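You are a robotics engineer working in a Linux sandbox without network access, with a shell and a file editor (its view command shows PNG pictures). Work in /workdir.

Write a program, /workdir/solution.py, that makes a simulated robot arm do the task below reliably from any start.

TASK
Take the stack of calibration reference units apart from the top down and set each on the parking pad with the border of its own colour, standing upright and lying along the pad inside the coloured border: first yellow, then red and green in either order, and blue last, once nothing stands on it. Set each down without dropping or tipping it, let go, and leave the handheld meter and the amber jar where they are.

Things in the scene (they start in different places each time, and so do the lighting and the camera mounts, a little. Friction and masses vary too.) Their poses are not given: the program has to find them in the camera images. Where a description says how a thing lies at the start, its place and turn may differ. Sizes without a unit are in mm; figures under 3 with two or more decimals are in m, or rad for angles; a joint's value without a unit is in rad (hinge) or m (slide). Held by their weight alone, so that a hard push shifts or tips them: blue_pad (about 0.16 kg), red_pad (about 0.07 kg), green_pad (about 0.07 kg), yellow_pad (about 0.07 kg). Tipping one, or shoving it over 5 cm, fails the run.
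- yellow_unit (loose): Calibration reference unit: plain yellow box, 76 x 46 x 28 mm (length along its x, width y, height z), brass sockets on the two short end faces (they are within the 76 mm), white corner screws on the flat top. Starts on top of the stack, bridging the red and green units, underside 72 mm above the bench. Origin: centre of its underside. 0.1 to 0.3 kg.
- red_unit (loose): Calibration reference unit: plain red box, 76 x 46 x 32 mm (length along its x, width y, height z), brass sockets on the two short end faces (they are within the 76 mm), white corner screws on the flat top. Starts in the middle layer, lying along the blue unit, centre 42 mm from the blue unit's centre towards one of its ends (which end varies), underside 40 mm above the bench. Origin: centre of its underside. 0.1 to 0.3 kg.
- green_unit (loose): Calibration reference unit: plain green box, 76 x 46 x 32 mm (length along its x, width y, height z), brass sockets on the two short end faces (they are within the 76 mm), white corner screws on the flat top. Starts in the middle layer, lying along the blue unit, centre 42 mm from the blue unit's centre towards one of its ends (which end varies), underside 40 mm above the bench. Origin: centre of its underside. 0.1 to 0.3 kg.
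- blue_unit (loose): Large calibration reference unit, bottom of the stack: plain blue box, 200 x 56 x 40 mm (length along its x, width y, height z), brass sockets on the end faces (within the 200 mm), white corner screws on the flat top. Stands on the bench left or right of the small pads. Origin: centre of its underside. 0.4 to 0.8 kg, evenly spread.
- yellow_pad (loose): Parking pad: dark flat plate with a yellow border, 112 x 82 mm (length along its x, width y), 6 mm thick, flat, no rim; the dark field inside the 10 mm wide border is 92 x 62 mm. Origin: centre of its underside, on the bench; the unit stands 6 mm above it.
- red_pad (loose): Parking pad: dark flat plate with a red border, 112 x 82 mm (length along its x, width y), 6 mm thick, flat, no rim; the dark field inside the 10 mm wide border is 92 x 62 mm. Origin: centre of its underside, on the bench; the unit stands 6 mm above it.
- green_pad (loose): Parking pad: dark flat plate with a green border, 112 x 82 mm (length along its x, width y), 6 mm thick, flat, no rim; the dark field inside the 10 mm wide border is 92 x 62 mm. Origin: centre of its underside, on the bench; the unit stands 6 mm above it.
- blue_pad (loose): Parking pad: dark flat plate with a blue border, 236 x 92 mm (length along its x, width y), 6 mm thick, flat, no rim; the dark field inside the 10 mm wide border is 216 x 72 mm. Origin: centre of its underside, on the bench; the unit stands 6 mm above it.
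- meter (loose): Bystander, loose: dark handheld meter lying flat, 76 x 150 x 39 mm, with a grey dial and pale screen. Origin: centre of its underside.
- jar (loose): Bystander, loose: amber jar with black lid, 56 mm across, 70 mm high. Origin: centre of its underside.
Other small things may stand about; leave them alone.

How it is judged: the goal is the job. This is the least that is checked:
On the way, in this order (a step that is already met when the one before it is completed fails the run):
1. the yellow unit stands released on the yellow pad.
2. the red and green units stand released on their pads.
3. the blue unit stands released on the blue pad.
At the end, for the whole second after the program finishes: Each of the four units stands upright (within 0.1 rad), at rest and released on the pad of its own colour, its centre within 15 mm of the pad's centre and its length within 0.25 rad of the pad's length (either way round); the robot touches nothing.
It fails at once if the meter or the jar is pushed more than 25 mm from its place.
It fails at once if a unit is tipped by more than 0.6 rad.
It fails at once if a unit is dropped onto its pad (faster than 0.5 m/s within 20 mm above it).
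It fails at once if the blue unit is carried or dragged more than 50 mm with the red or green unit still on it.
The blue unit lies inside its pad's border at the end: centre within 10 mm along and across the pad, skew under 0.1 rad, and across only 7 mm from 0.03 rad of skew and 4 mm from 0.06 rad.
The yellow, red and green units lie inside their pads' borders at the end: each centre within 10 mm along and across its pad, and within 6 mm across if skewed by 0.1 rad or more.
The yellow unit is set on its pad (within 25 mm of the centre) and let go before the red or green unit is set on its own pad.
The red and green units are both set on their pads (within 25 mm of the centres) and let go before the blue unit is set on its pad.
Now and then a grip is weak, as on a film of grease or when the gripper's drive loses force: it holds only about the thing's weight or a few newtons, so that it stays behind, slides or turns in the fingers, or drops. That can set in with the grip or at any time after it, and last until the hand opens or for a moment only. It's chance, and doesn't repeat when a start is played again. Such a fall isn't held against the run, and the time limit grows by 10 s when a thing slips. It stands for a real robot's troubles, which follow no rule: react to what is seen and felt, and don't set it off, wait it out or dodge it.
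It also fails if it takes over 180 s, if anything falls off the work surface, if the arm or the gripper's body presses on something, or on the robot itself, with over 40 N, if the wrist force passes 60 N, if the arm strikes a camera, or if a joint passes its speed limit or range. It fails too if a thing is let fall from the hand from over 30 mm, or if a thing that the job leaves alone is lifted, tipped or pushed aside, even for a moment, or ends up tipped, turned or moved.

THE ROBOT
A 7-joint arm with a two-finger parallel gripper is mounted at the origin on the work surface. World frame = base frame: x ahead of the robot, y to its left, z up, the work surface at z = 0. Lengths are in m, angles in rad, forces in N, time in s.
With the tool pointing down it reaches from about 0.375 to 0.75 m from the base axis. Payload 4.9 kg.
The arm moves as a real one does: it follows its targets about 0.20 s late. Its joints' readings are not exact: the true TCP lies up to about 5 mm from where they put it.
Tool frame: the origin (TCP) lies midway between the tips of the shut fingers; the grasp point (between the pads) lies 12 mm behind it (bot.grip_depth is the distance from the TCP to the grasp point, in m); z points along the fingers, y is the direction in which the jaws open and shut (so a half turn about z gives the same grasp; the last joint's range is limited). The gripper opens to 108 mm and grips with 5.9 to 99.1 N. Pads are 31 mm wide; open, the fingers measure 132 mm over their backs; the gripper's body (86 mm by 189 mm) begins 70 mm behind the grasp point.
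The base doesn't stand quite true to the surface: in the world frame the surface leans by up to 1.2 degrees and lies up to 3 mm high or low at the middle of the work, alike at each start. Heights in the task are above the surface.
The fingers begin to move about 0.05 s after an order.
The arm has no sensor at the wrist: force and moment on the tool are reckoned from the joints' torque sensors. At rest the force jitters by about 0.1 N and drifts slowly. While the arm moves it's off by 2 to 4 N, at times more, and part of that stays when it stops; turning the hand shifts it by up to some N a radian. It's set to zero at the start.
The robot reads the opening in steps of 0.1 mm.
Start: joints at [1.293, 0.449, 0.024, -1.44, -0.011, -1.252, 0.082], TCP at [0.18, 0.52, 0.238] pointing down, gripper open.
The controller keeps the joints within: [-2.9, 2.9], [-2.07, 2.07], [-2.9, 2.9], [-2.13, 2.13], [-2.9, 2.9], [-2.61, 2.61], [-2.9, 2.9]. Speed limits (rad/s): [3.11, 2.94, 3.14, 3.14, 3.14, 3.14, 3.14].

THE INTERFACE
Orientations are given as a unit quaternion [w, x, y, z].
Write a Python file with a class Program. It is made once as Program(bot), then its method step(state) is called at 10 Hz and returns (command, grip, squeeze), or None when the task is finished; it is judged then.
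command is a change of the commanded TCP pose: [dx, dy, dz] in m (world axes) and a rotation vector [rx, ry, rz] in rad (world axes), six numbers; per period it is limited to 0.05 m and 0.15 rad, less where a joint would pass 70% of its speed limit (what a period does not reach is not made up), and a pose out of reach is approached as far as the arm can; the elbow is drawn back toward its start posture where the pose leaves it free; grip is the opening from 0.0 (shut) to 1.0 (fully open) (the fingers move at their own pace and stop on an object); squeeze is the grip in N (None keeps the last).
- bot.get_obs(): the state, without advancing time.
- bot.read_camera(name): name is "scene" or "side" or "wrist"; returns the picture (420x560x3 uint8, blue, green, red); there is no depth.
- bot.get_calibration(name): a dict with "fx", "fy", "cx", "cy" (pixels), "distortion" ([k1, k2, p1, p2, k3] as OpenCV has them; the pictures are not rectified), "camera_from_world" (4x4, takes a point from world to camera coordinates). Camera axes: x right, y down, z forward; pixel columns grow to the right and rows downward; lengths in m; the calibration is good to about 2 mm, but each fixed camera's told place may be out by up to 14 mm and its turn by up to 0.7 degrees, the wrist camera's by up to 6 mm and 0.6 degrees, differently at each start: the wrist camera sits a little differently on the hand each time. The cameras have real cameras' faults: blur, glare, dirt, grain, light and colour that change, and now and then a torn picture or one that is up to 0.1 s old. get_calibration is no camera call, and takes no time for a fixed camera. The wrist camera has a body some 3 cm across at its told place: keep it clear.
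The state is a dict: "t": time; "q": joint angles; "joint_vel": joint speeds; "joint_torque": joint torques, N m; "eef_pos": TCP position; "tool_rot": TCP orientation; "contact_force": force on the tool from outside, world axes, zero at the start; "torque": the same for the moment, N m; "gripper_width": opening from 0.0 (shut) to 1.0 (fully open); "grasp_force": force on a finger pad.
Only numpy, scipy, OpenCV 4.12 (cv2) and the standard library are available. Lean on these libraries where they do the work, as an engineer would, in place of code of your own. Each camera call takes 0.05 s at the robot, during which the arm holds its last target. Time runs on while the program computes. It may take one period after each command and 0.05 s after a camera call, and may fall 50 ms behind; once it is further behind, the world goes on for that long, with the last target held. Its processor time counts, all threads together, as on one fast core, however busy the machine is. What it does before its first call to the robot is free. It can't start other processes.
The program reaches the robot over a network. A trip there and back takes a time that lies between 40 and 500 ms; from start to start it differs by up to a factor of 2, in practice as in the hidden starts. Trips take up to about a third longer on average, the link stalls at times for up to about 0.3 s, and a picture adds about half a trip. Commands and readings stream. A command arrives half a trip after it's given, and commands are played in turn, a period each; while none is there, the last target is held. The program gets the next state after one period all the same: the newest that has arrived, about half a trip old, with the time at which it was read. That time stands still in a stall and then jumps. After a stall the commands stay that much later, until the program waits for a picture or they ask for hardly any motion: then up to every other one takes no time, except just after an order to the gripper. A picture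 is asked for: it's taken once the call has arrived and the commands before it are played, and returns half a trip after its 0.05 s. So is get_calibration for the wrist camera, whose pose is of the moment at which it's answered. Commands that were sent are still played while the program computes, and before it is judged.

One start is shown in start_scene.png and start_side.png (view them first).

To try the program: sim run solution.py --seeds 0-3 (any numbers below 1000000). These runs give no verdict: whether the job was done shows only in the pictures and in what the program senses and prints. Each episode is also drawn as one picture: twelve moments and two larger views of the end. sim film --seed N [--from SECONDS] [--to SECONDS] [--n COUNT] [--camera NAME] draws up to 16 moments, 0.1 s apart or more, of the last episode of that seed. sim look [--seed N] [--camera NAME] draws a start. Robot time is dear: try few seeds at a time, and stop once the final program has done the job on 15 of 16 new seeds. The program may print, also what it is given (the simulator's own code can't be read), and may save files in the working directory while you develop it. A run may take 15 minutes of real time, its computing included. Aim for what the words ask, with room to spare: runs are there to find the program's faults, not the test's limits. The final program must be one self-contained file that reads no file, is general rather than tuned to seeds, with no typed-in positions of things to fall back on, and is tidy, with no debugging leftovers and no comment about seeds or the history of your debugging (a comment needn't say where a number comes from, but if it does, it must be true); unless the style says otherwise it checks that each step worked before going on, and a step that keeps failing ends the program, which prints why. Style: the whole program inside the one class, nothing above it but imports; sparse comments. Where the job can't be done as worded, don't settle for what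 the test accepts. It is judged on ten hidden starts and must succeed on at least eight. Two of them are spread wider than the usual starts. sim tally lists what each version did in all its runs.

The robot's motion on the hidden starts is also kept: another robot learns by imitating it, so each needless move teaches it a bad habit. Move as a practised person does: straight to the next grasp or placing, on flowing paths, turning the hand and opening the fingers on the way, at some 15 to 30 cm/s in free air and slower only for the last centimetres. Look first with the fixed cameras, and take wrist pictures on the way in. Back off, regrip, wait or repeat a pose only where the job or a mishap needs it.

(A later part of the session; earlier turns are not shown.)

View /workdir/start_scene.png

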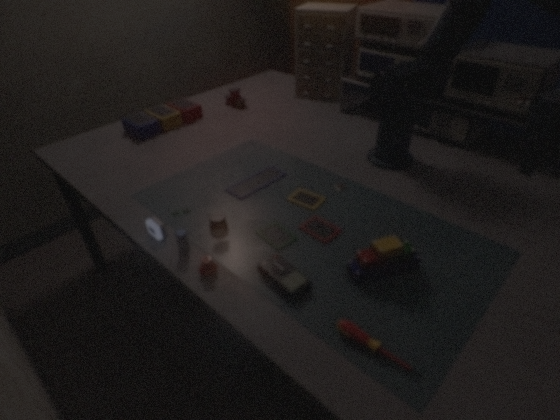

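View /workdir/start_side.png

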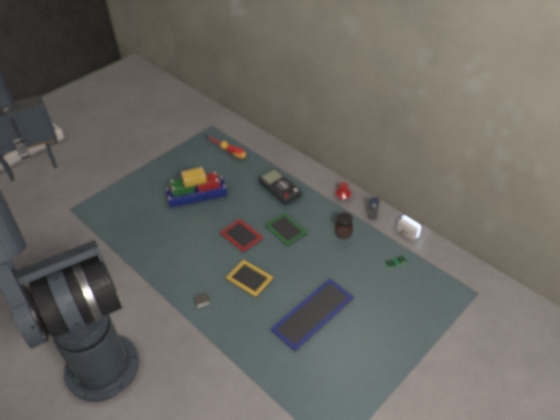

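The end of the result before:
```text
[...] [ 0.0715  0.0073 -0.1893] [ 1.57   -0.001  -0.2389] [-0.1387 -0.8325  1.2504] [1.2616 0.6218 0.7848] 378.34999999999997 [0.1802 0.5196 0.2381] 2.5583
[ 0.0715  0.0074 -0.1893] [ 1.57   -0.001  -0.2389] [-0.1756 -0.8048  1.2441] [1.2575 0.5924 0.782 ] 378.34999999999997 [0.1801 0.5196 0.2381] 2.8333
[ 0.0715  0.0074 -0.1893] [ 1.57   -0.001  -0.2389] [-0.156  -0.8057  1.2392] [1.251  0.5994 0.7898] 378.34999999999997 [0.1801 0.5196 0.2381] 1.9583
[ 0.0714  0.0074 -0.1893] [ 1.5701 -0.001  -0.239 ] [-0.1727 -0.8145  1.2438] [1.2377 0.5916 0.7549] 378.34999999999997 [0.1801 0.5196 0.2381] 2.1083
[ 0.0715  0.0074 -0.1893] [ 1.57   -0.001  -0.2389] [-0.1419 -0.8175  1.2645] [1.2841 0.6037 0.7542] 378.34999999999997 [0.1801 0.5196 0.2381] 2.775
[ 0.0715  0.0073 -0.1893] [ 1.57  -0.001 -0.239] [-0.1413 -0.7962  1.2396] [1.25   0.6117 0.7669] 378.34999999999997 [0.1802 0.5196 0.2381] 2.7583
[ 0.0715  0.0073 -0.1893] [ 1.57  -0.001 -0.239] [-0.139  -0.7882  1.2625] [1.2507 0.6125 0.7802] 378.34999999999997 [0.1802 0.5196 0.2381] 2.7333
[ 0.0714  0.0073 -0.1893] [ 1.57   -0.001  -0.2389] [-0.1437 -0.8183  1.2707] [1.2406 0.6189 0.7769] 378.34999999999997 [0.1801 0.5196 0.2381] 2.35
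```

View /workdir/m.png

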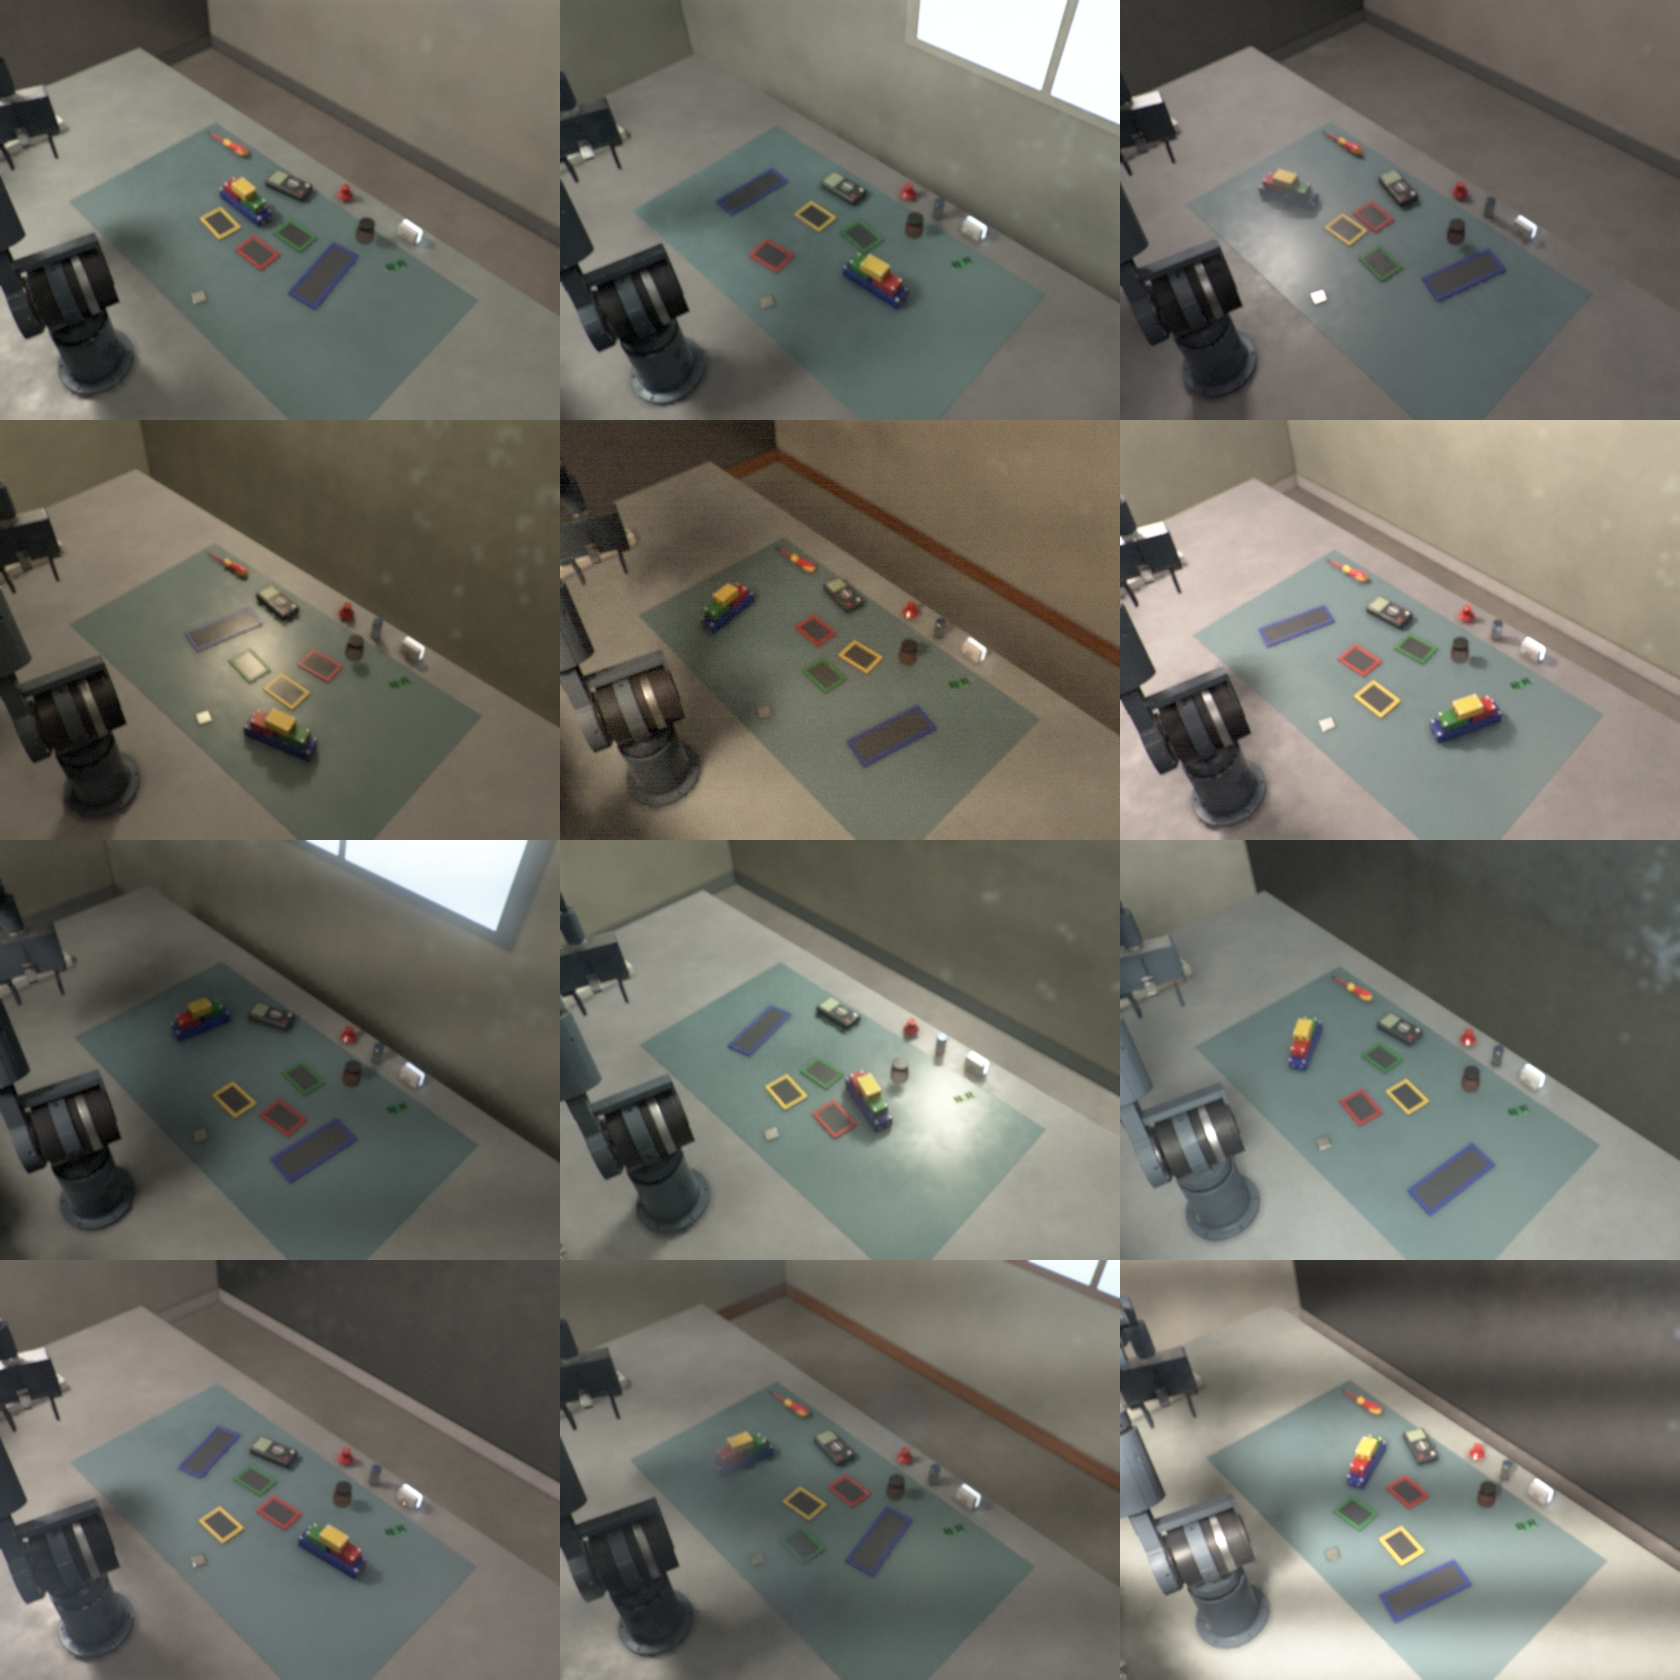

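```bash
cd /workdir; cat > ortho.py <<'E'
import cv2,numpy as np,pickle
def proj(c,P):
    T=c['camera_from_world'];X=P@T[:3,:3].T+T[:3,3];x=X[...,:2]/X[...,2:];r=(x*x).sum(-1,keepdims=True);k=c['distortion']
    return x*(1+k[0]*r+k[1]*r*r)*[c['fx'],c['fy']]+[c['cx'],c['cy']]
xs=np.arange(.85,.2,-.0025);ys=np.arange(.55,-.55,-.0025)
G=np.stack([*np.meshgrid(xs,ys,indexing='ij'),np.full((len(xs),len(ys)),.006)],-1)
rows=[]
for i in (2,3,4,7,10):
    d=pickle.load(open('data/s%d.pkl'%i,'rb'));r=[]
    for n in('side','scene'):
        im=d[n][0][0];uv=proj(d[n][1],G).astype('f4');o=cv2.remap(im,uv,None,1).astype('f4')
        r.append(o*110/o.mean())
        L=np.log(cv2.GaussianBlur(im.astype('f4'),(0,0),.8)+12);C=L-L.mean(2,keepdims=True)
        C=cv2.remap(C,uv,None,1);C8=np.clip(C*150+128,0,255).astype('u1');C=C8.astype('f4')-cv2.medianBlur(C8,51)
        r.append(C*2+128)
    rows.append(np.hstack(r))
cv2.imwrite('m.png',np.vstack(rows))
E
python3 ortho.py
```

View /workdir/m.png

```text
[ WARN:0@0.418] global loadsave.cpp:1063 imwrite_ Unsupported depth image for selected encoder is fallbacked to CV_8U.
```

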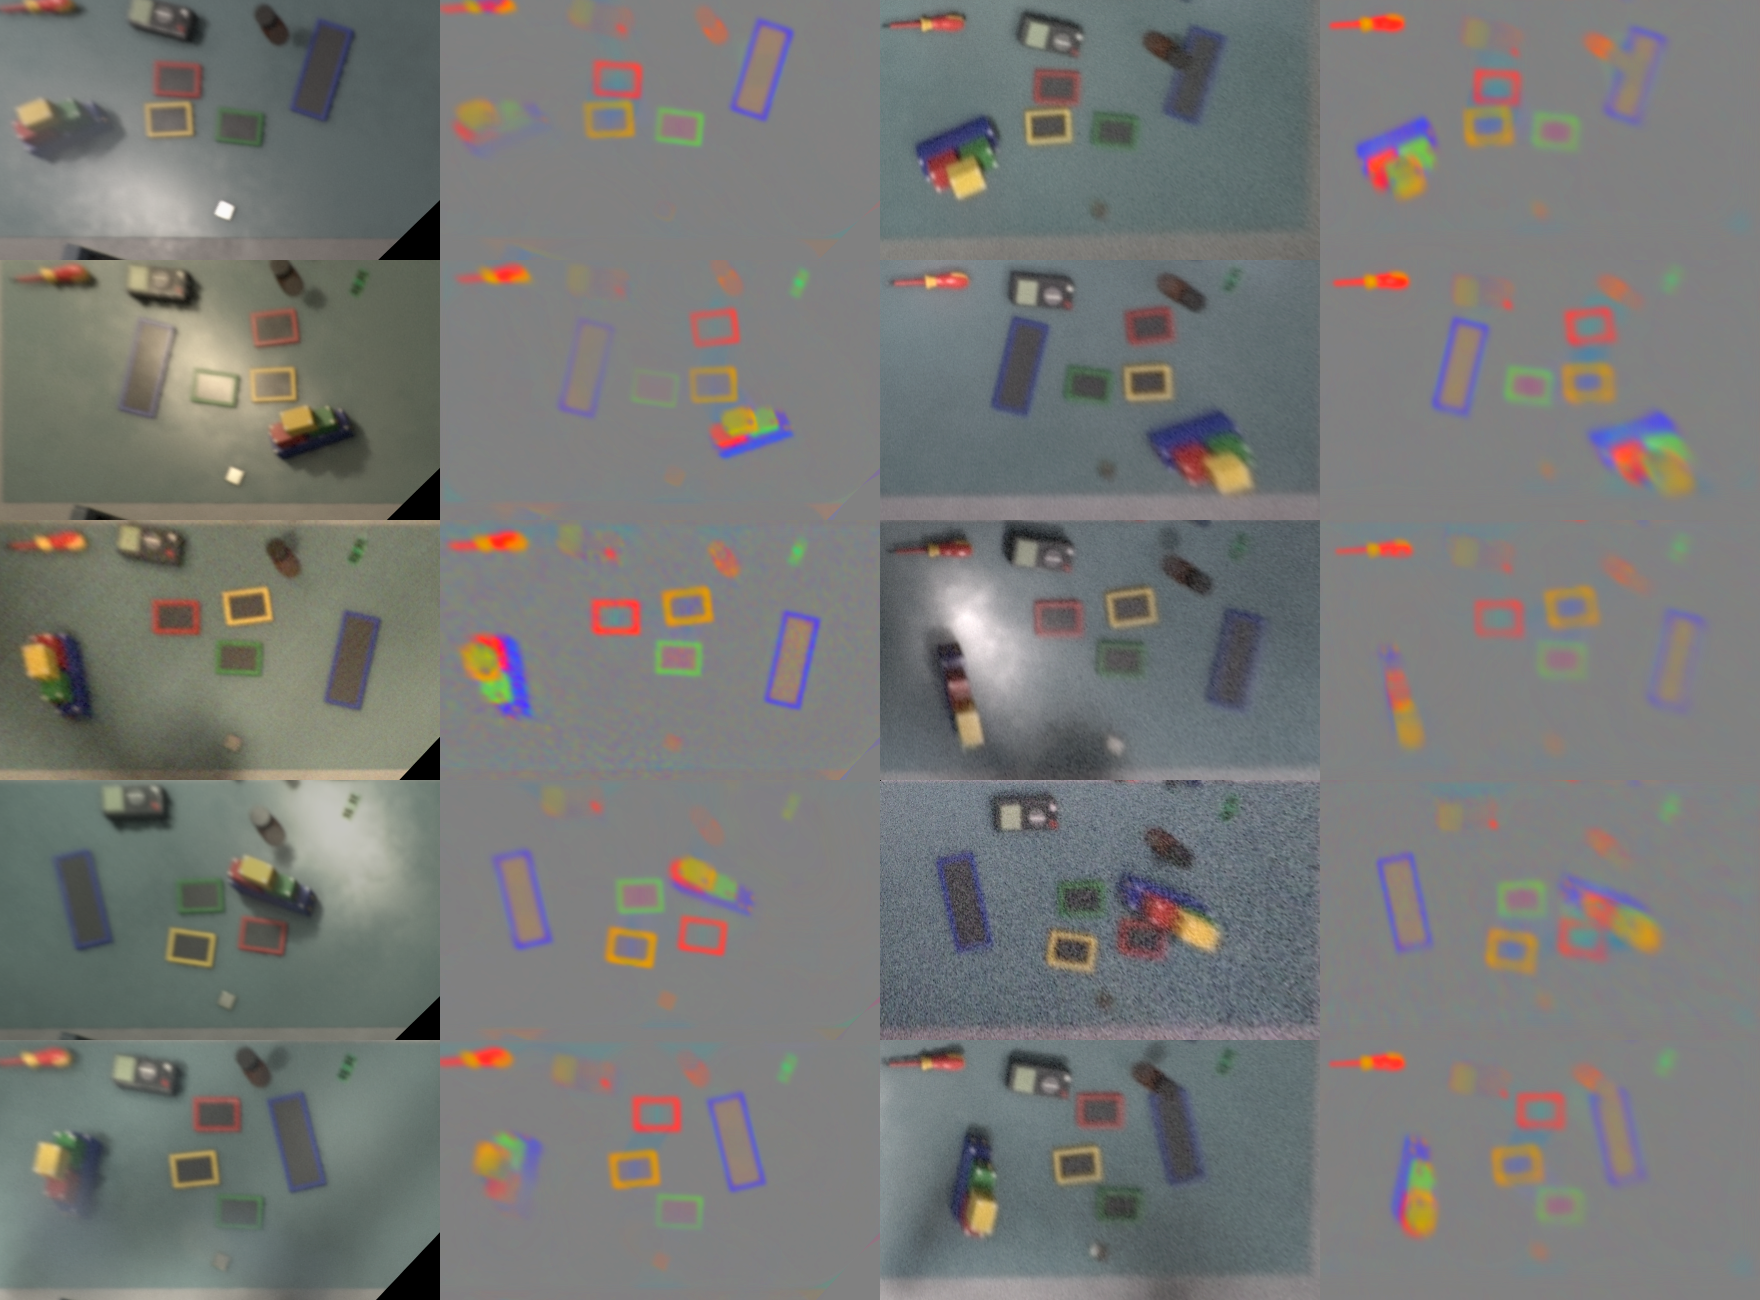

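```bash
cd /workdir; python3 -c "
import cv2,numpy as np,pickle
D=[pickle.load(open('data/s%d.pkl'%i,'rb')) for i in range(12)]
I=[d['wrist'][0][0] for d in D]
cv2.imwrite('m.png',np.vstack([np.hstack(I[i:i+3]) for i in (0,3,6,9)]))
J=[cv2.resize(np.clip((i[200:330,40:500]/255.)**.6*300,0,255).astype('u1'),None,fx=4,fy=4,interpolation=2) for i in I[:3]]
cv2.imwrite('m2.png',np.vstack(J))"
```

View /workdir/m.png

View /workdir/m2.png

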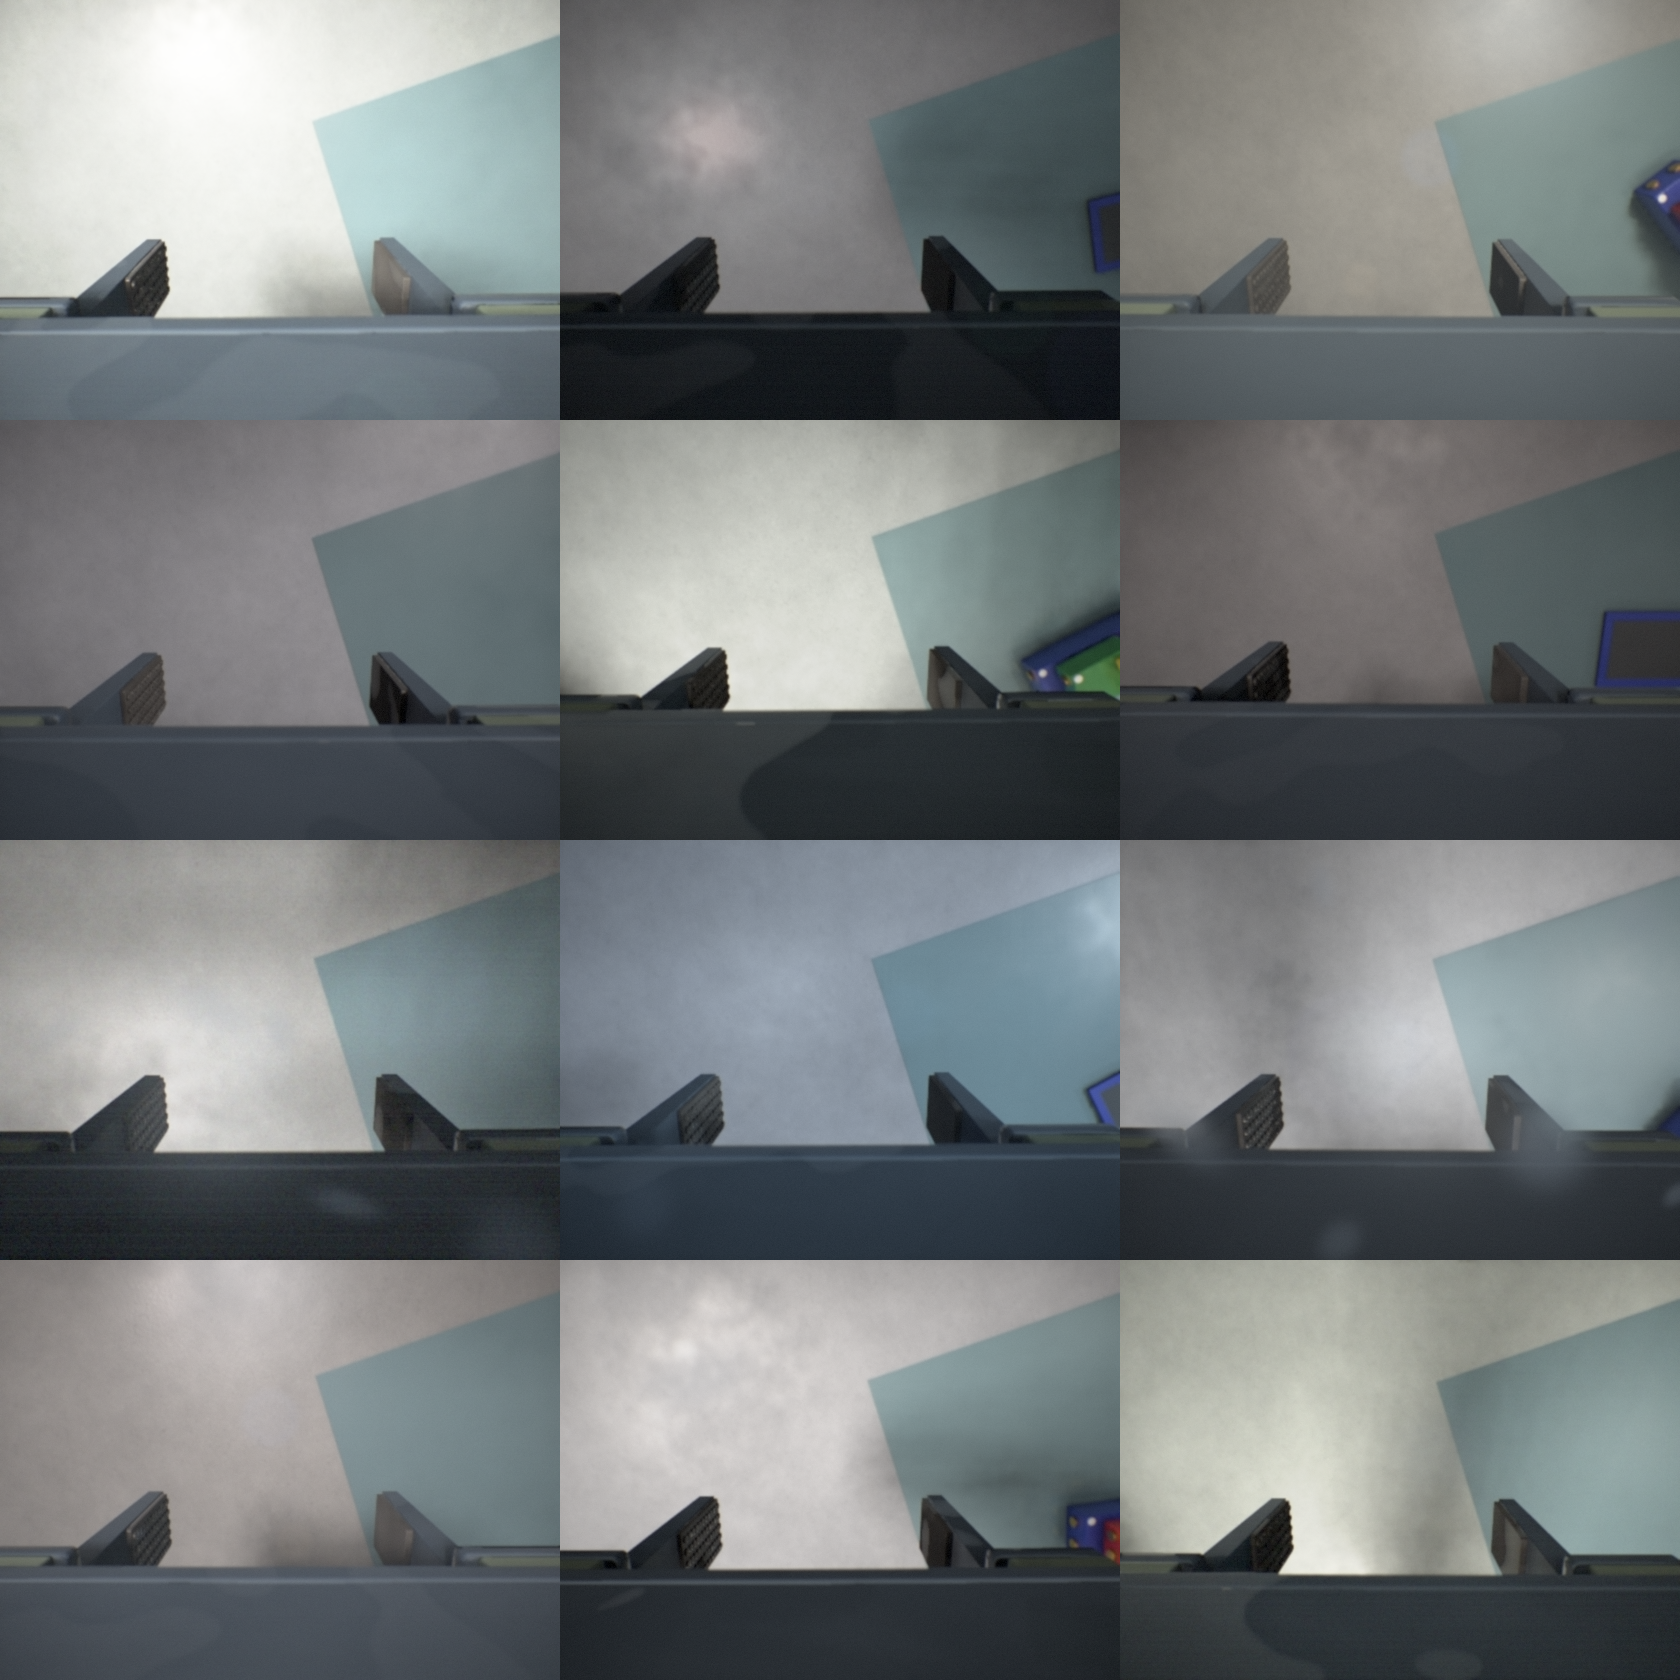

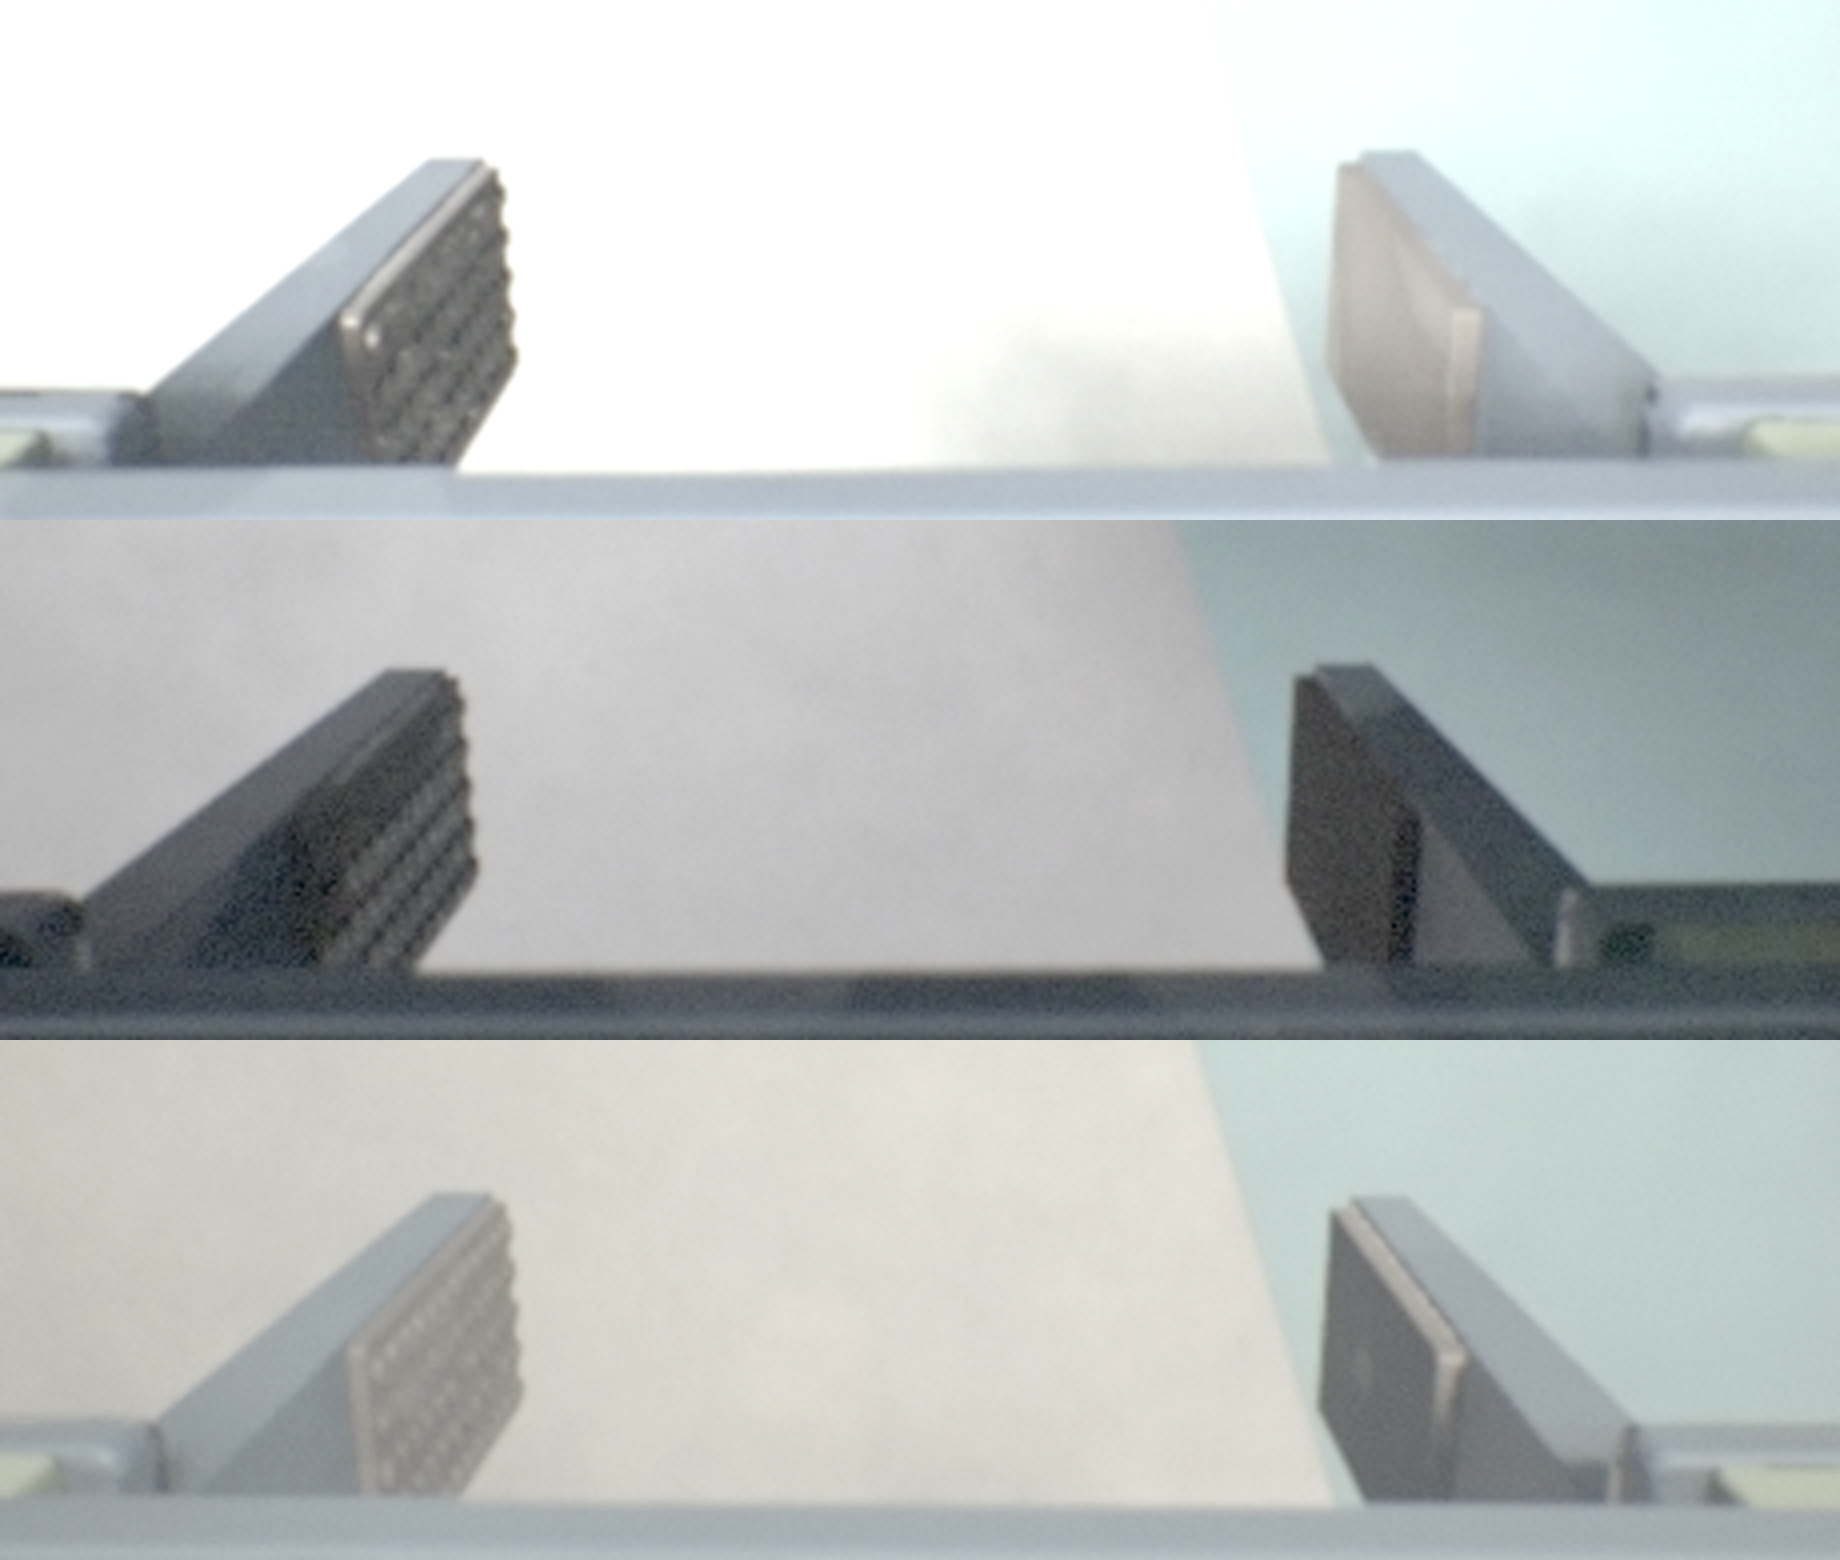

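```bash
cd /workdir; cat > coarse.py <<'E'
import itertools
import cv2
import numpy as np
from scipy.spatial.transform import Rotation as Rot
class Base:
    UNIT = {'yellow': (.076, .046, .028), 'red': (.076, .046, .032),
            'green': (.076, .046, .032), 'blue': (.200, .056, .040)}
    PAD = {'yellow': (.112, .082), 'red': (.112, .082), 'green': (.112, .082), 'blue': (.236, .092)}
    PAD_TOP, BORDER = .006, .010
    HUE = {'red': -.1, 'yellow': .8, 'green': 2.0, 'blue': -2.2}
    CELL = .004
    @staticmethod
    def pose(p=(0, 0, 0), rotvec=(0, 0, 0)):
        T = np.eye(4)
        T[:3, :3], T[:3, 3] = Rot.from_rotvec(rotvec).as_matrix(), p
        return T
    @staticmethod
    def apply(T, P):
        return P @ T[:3, :3].T + T[:3, 3]
    def project(self, cam, P):
        X = self.apply(cam['camera_from_world'], P)
        x = X[..., :2] / np.maximum(X[..., 2:], .02)
        r2 = np.minimum((x * x).sum(-1, keepdims=True), 2)
        k1, k2 = cam['distortion'][:2]
        return x * (1 + k1 * r2 + k2 * r2 * r2) * [cam['fx'], cam['fy']] + [cam['cx'], cam['cy']]
    def corners(self, size):
        return np.array(list(itertools.product((-.5, .5), (-.5, .5), (0, 1)))) * size
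    def colour_maps(self, img):
        b, g, r = cv2.split(np.log(cv2.GaussianBlur(img.astype('f4'), (0, 0), .8) + 12))
        uv = []
        for c in ((r - (g + b) / 2) * .816, (g - b) * .707):
            small = np.clip(c[::4, ::4] * 150 + 128, 0, 255).astype('u1')
            back = cv2.resize(cv2.medianBlur(small, 31).astype('f4'), c.shape[::-1])
            uv.append(c - (back - 128) / 150)
        sat, hue = cv2.cartToPolar(*uv)
        return {c: np.sqrt(sat) * np.exp((np.cos(hue - h) - 1) * 6) for c, h in self.HUE.items()}
    def match(self, img, tpl):
        tpl = tpl - tpl.mean()
        size = tpl.shape[1::-1]
        var = cv2.blur(img * img, size) - cv2.blur(img, size) ** 2
        return cv2.filter2D(img, -1, tpl / (tpl.std() * tpl.size)) / np.sqrt(var + .03 ** 2)
    def search(self, views, colour, size, z, border=None):
        xs, ys = np.arange(.2, .85, self.CELL), np.arange(-.6, .6, self.CELL)
        grid = np.stack([*np.meshgrid(xs, ys, indexing='ij'), np.full((len(xs), len(ys)), z)], -1)
        flat = [cv2.remap(v['maps'][colour], self.project(v, grid).astype('f4'), None, cv2.INTER_LINEAR) for v in views]
        yaws = np.arange(0, np.pi, np.pi / 24)
        n = int(np.hypot(*size[:2]) / 2 / self.CELL) + 3
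        X, Y = np.mgrid[-n:n + 1, -n:n + 1] * self.CELL
        score = []
        for a in yaws:
            depth = np.minimum(size[0] / 2 - abs(X * np.cos(a) + Y * np.sin(a)), size[1] / 2 - abs(Y * np.cos(a) - X * np.sin(a)))
            if border:
                depth = np.minimum(depth, border - depth)
            tpl = np.clip(depth / self.CELL / 2 + .5, 0, 1).astype('f4')
            if border:
                tpl = tpl - cv2.GaussianBlur(tpl, (0, 0), 2.5)
            score.append([self.match(f, tpl) for f in flat])
        score = np.array(score)
        loose = np.array([sum(cv2.dilate(m, np.ones((7, 7))) for m in s) for s in score])
        a, i, j = np.unravel_index((loose + .3 * score.sum(1)).argmax(), loose.shape)
        pts=[];w=[]
        i0,j0=max(i-4,0),max(j-4,0)
        for m in score[a]:
            _, best, _, (dj, di) = cv2.minMaxLoc(m[i0:i + 5, j0:j + 5])
            pts.append(grid[i0 + di, j0 + dj]); w.append(max(best, .01))
        return np.average(pts, 0, np.square(w)), yaws[a], np.array(w), np.array(pts)
    def stack(self, xy, yaw):
        T = self.pose([*xy, 0], [0, 0, yaw])
        return {'blue': T, 'red': T @ self.pose([.042, 0, .04]), 'green': T @ self.pose([-.042, 0, .04]), 'yellow': T @ self.pose([0, 0, .072])}
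    def draw(self, view, units):
        eye = np.linalg.inv(view['camera_from_world'])[:3, 3]
        label = np.zeros(view['img'].shape[:2], 'u1')
        for c in sorted(units, key=lambda c: (round(units[c][2, 3], 2), -np.linalg.norm(units[c][:3, 3] - eye))):
            px = self.project(view, self.apply(units[c], self.corners(self.UNIT[c])))
            cv2.fillConvexPoly(label, cv2.convexHull((px * 16).astype('i4')), list(self.UNIT).index(c) + 1, shift=4)
        return label
    def find_stack(self, views):
        p,_,w,_ = self.search(views, 'yellow', self.UNIT['yellow'], .1)
        best=[]
        for yaw in np.arange(0, 2 * np.pi, np.pi / 36):
            s=0
            for v in views:
                u0, v0 = self.project(v, p - [0, 0, .05]).astype(int)
                lab = self.draw(v, self.stack(p[:2], yaw))[v0 - 45:v0 + 46, u0 - 45:u0 + 46]
                m = sum(cv2.matchTemplate(v['maps'][c][v0 - 55:v0 + 56, u0 - 55:u0 + 56], (lab == i + 1).astype('f4'), cv2.TM_CCOEFF_NORMED) for i, c in enumerate(self.UNIT))
                s+=m.max()/4
            best.append((s/2,yaw))
        return p,max(best),w
if __name__=='__main__':
    import pickle,time
    np.set_printoptions(precision=3,suppress=True,linewidth=170)
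    b=Base();out=[]
    for i in range(12):
        d=pickle.load(open('data/s%d.pkl'%i,'rb'));t=time.process_time()
        V=[dict(d[n][1],img=d[n][0][0],maps=b.colour_maps(d[n][0][0])) for n in('side','scene')]
        im=V[0]['img'].copy();s=''
        for c in b.PAD:
            p,a,w,pts=b.search(V,c,b.PAD[c],.006,.01);s+=f' {c} {p[:2]} {a:.2f} {w} {(pts[0]-pts[1])[:2]*1000}\n'
            cv2.polylines(im,[b.project(V[0],b.apply(b.pose(p,[0,0,a]),b.corners([*b.PAD[c],0])[[0,2,6,4]])).astype('i4')],1,(255,255,255))
        p,(sc,yaw),w=b.find_stack(V)
        print(i,p,sc,yaw,w,time.process_time()-t);print(s,end='')
        lab=b.draw(V[0],b.stack(p[:2],yaw))
        for k,col in enumerate([(0,255,255),(0,0,255),(0,255,0),(255,0,0)]): cv2.drawContours(im,cv2.findContours((lab==k+1).astype('u1'),0,1)[0],-1,col)
        out.append(im[120:370,120:420])
    cv2.imwrite('m.png',cv2.resize(np.vstack([np.hstack(out[i:i+4]) for i in (0,4,8)]),None,fx=1.5,fy=1.5))
E
python3 coarse.py
```

View /workdir/m.png

```text
0 [0.613 0.139 0.1  ] 0.6193402 1.5707963267948966 [0.797 0.716] 1.6328144009999999
 yellow [ 0.674 -0.054] 0.00 [0.299 0.235] [-4.  4.]
 red [ 0.516 -0.021] 1.57 [0.378 0.184] [0. 4.]
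 green [ 0.648 -0.052] 1.57 [0.52  0.354] [0. 0.]
 blue [ 0.601 -0.216] 0.13 [0.539 0.315] [-4.  0.]
1 [ 0.835 -0.093  0.1  ] 0.15529624 2.443460952792061 [0.626 0.698] 1.4491811819999998
 yellow [0.628 0.104] 1.57 [0.359 0.281] [-20. -20.]
 red [0.427 0.082] 1.70 [0.379 0.234] [-24. -20.]
 green [ 0.669 -0.061] 1.44 [0.541 0.408] [-24. -20.]
 blue [0.569 0.345] 3.01 [0.393 0.434] [-16. -16.]
2 [0.514 0.367 0.1  ] 0.8118899 2.007128639793479 [0.806 0.706] 1.532974661
 yellow [0.548 0.129] 1.57 [0.402 0.263] [12. -4.]
 red [0.644 0.108] 1.57 [0.368 0.303] [20.  0.]
 green [ 0.53  -0.044] 1.44 [0.561 0.362] [  8. -12.]
 blue [ 0.673 -0.248] 2.88 [0.451 0.246] [ 12. -16.]
3 [ 0.848 -0.1    0.1  ] 0.21595642 2.5307274153917776 [0.734 0.734] 1.7519723799999998
 yellow [ 0.542 -0.129] 1.57 [0.401 0.198] [ -8. -16.]
 red [ 0.682 -0.133] 1.70 [0.429 0.248] [ -8. -12.]
 green [0.531 0.018] 1.44 [0.489 0.404] [ -8. -16.]
 blue [0.584 0.195] 2.88 [0.388 0.431] [  0. -12.]
4 [0.451 0.359 0.1  ] 0.6885749 0.17453292519943295 [0.759 0.826] 1.8035314490000003
 yellow [ 0.636 -0.07 ] 1.70 [0.392 0.229] [0. 8.]
 red [0.608 0.109] 1.57 [0.345 0.273] [0. 8.]
 green [ 0.507 -0.045] 1.57 [0.589 0.274] [4. 8.]
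 blue [ 0.5   -0.329] 2.88 [0.57  0.185] [-4.  8.]
5 [ 0.569 -0.308  0.1  ] 0.8288094 5.8468529941810035 [0.738 0.681] 1.6950995730000002
 yellow [ 0.462 -0.06 ] 1.57 [0.426 0.207] [-8. 20.]
 red [0.532 0.087] 1.57 [0.354 0.241] [ 0. 28.]
 green [ 0.688 -0.01 ] 1.70 [0.52  0.402] [ 0. 28.]
 blue [0.496 0.349] 2.88 [0.355 0.391] [ 0. 28.]
6 [0.597 0.332 0.1  ] 0.7899456 2.96705972839036 [0.712 0.84 ] 1.5984535519999987
 yellow [0.476 0.022] 1.57 [0.417 0.207] [ 0. 12.]
 red [ 0.536 -0.126] 1.70 [0.396 0.198] [0. 8.]
 green [ 0.687 -0.056] 1.44 [0.516 0.372] [ 4. 12.]
 blue [ 0.525 -0.261] 3.01 [0.547 0.257] [-4.  8.]
7 [ 0.563 -0.143  0.1  ] 0.590302 1.2217304763960306 [0.867 0.748] 1.9083841320000001
 yellow [0.431 0.072] 1.44 [0.431 0.243] [4. 0.]
 red [ 0.459 -0.107] 1.44 [0.412 0.161] [ 8. -4.]
 green [0.557 0.051] 1.57 [0.504 0.371] [8. 4.]
 blue [0.547 0.342] 0.26 [0.407 0.473] [8. 4.]
8 [0.509 0.293 0.1  ] 0.730271 3.839724354387525 [0.779 0.818] 1.7022004930000012
 yellow [ 0.59  -0.086] 1.44 [0.423 0.278] [-20. -20.]
 red [ 0.467 -0.017] 1.44 [0.401 0.251] [-24. -24.]
 green [0.647 0.088] 1.57 [0.526 0.365] [-20. -24.]
 blue [ 0.479 -0.37 ] 3.01 [0.578 0.219] [-24. -16.]
9 [ 0.576 -0.252  0.1  ] 0.75223255 4.886921905584122 [0.835 0.648] 1.935374515000003
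 yellow [0.419 0.041] 1.57 [0.453 0.187] [-20.  -4.]
 red [ 0.577 -0.04 ] 1.70 [0.387 0.223] [-20.   0.]
 green [0.615 0.106] 1.70 [0.518 0.434] [-16.   4.]
 blue [0.594 0.308] 0.26 [0.415 0.385] [-12.   8.]
10 [0.514 0.336 0.1  ] 0.7626319 2.96705972839036 [0.798 0.818] 1.9561293850000006
 yellow [0.532 0.063] 1.70 [0.42  0.241] [-16.   4.]
 red [0.668 0.005] 1.57 [0.351 0.262] [-12.   8.]
 green [ 0.428 -0.048] 1.57 [0.595 0.322] [-16.   0.]
 blue [ 0.598 -0.189] 0.26 [0.541 0.255] [-12.   4.]
11 [0.608 0.166 0.1  ] 0.49545068 3.5779249665883754 [0.77  0.809] 1.8670333039999996
 yellow [ 0.475 -0.135] 1.44 [0.452 0.213] [ 8. 16.]
 red [0.627 0.002] 1.57 [0.351 0.288] [12. 24.]
 green [0.454 0.052] 1.70 [0.555 0.262] [12. 24.]
 blue [ 0.427 -0.286] 2.88 [0.571 0.206] [ 8. 16.]
```

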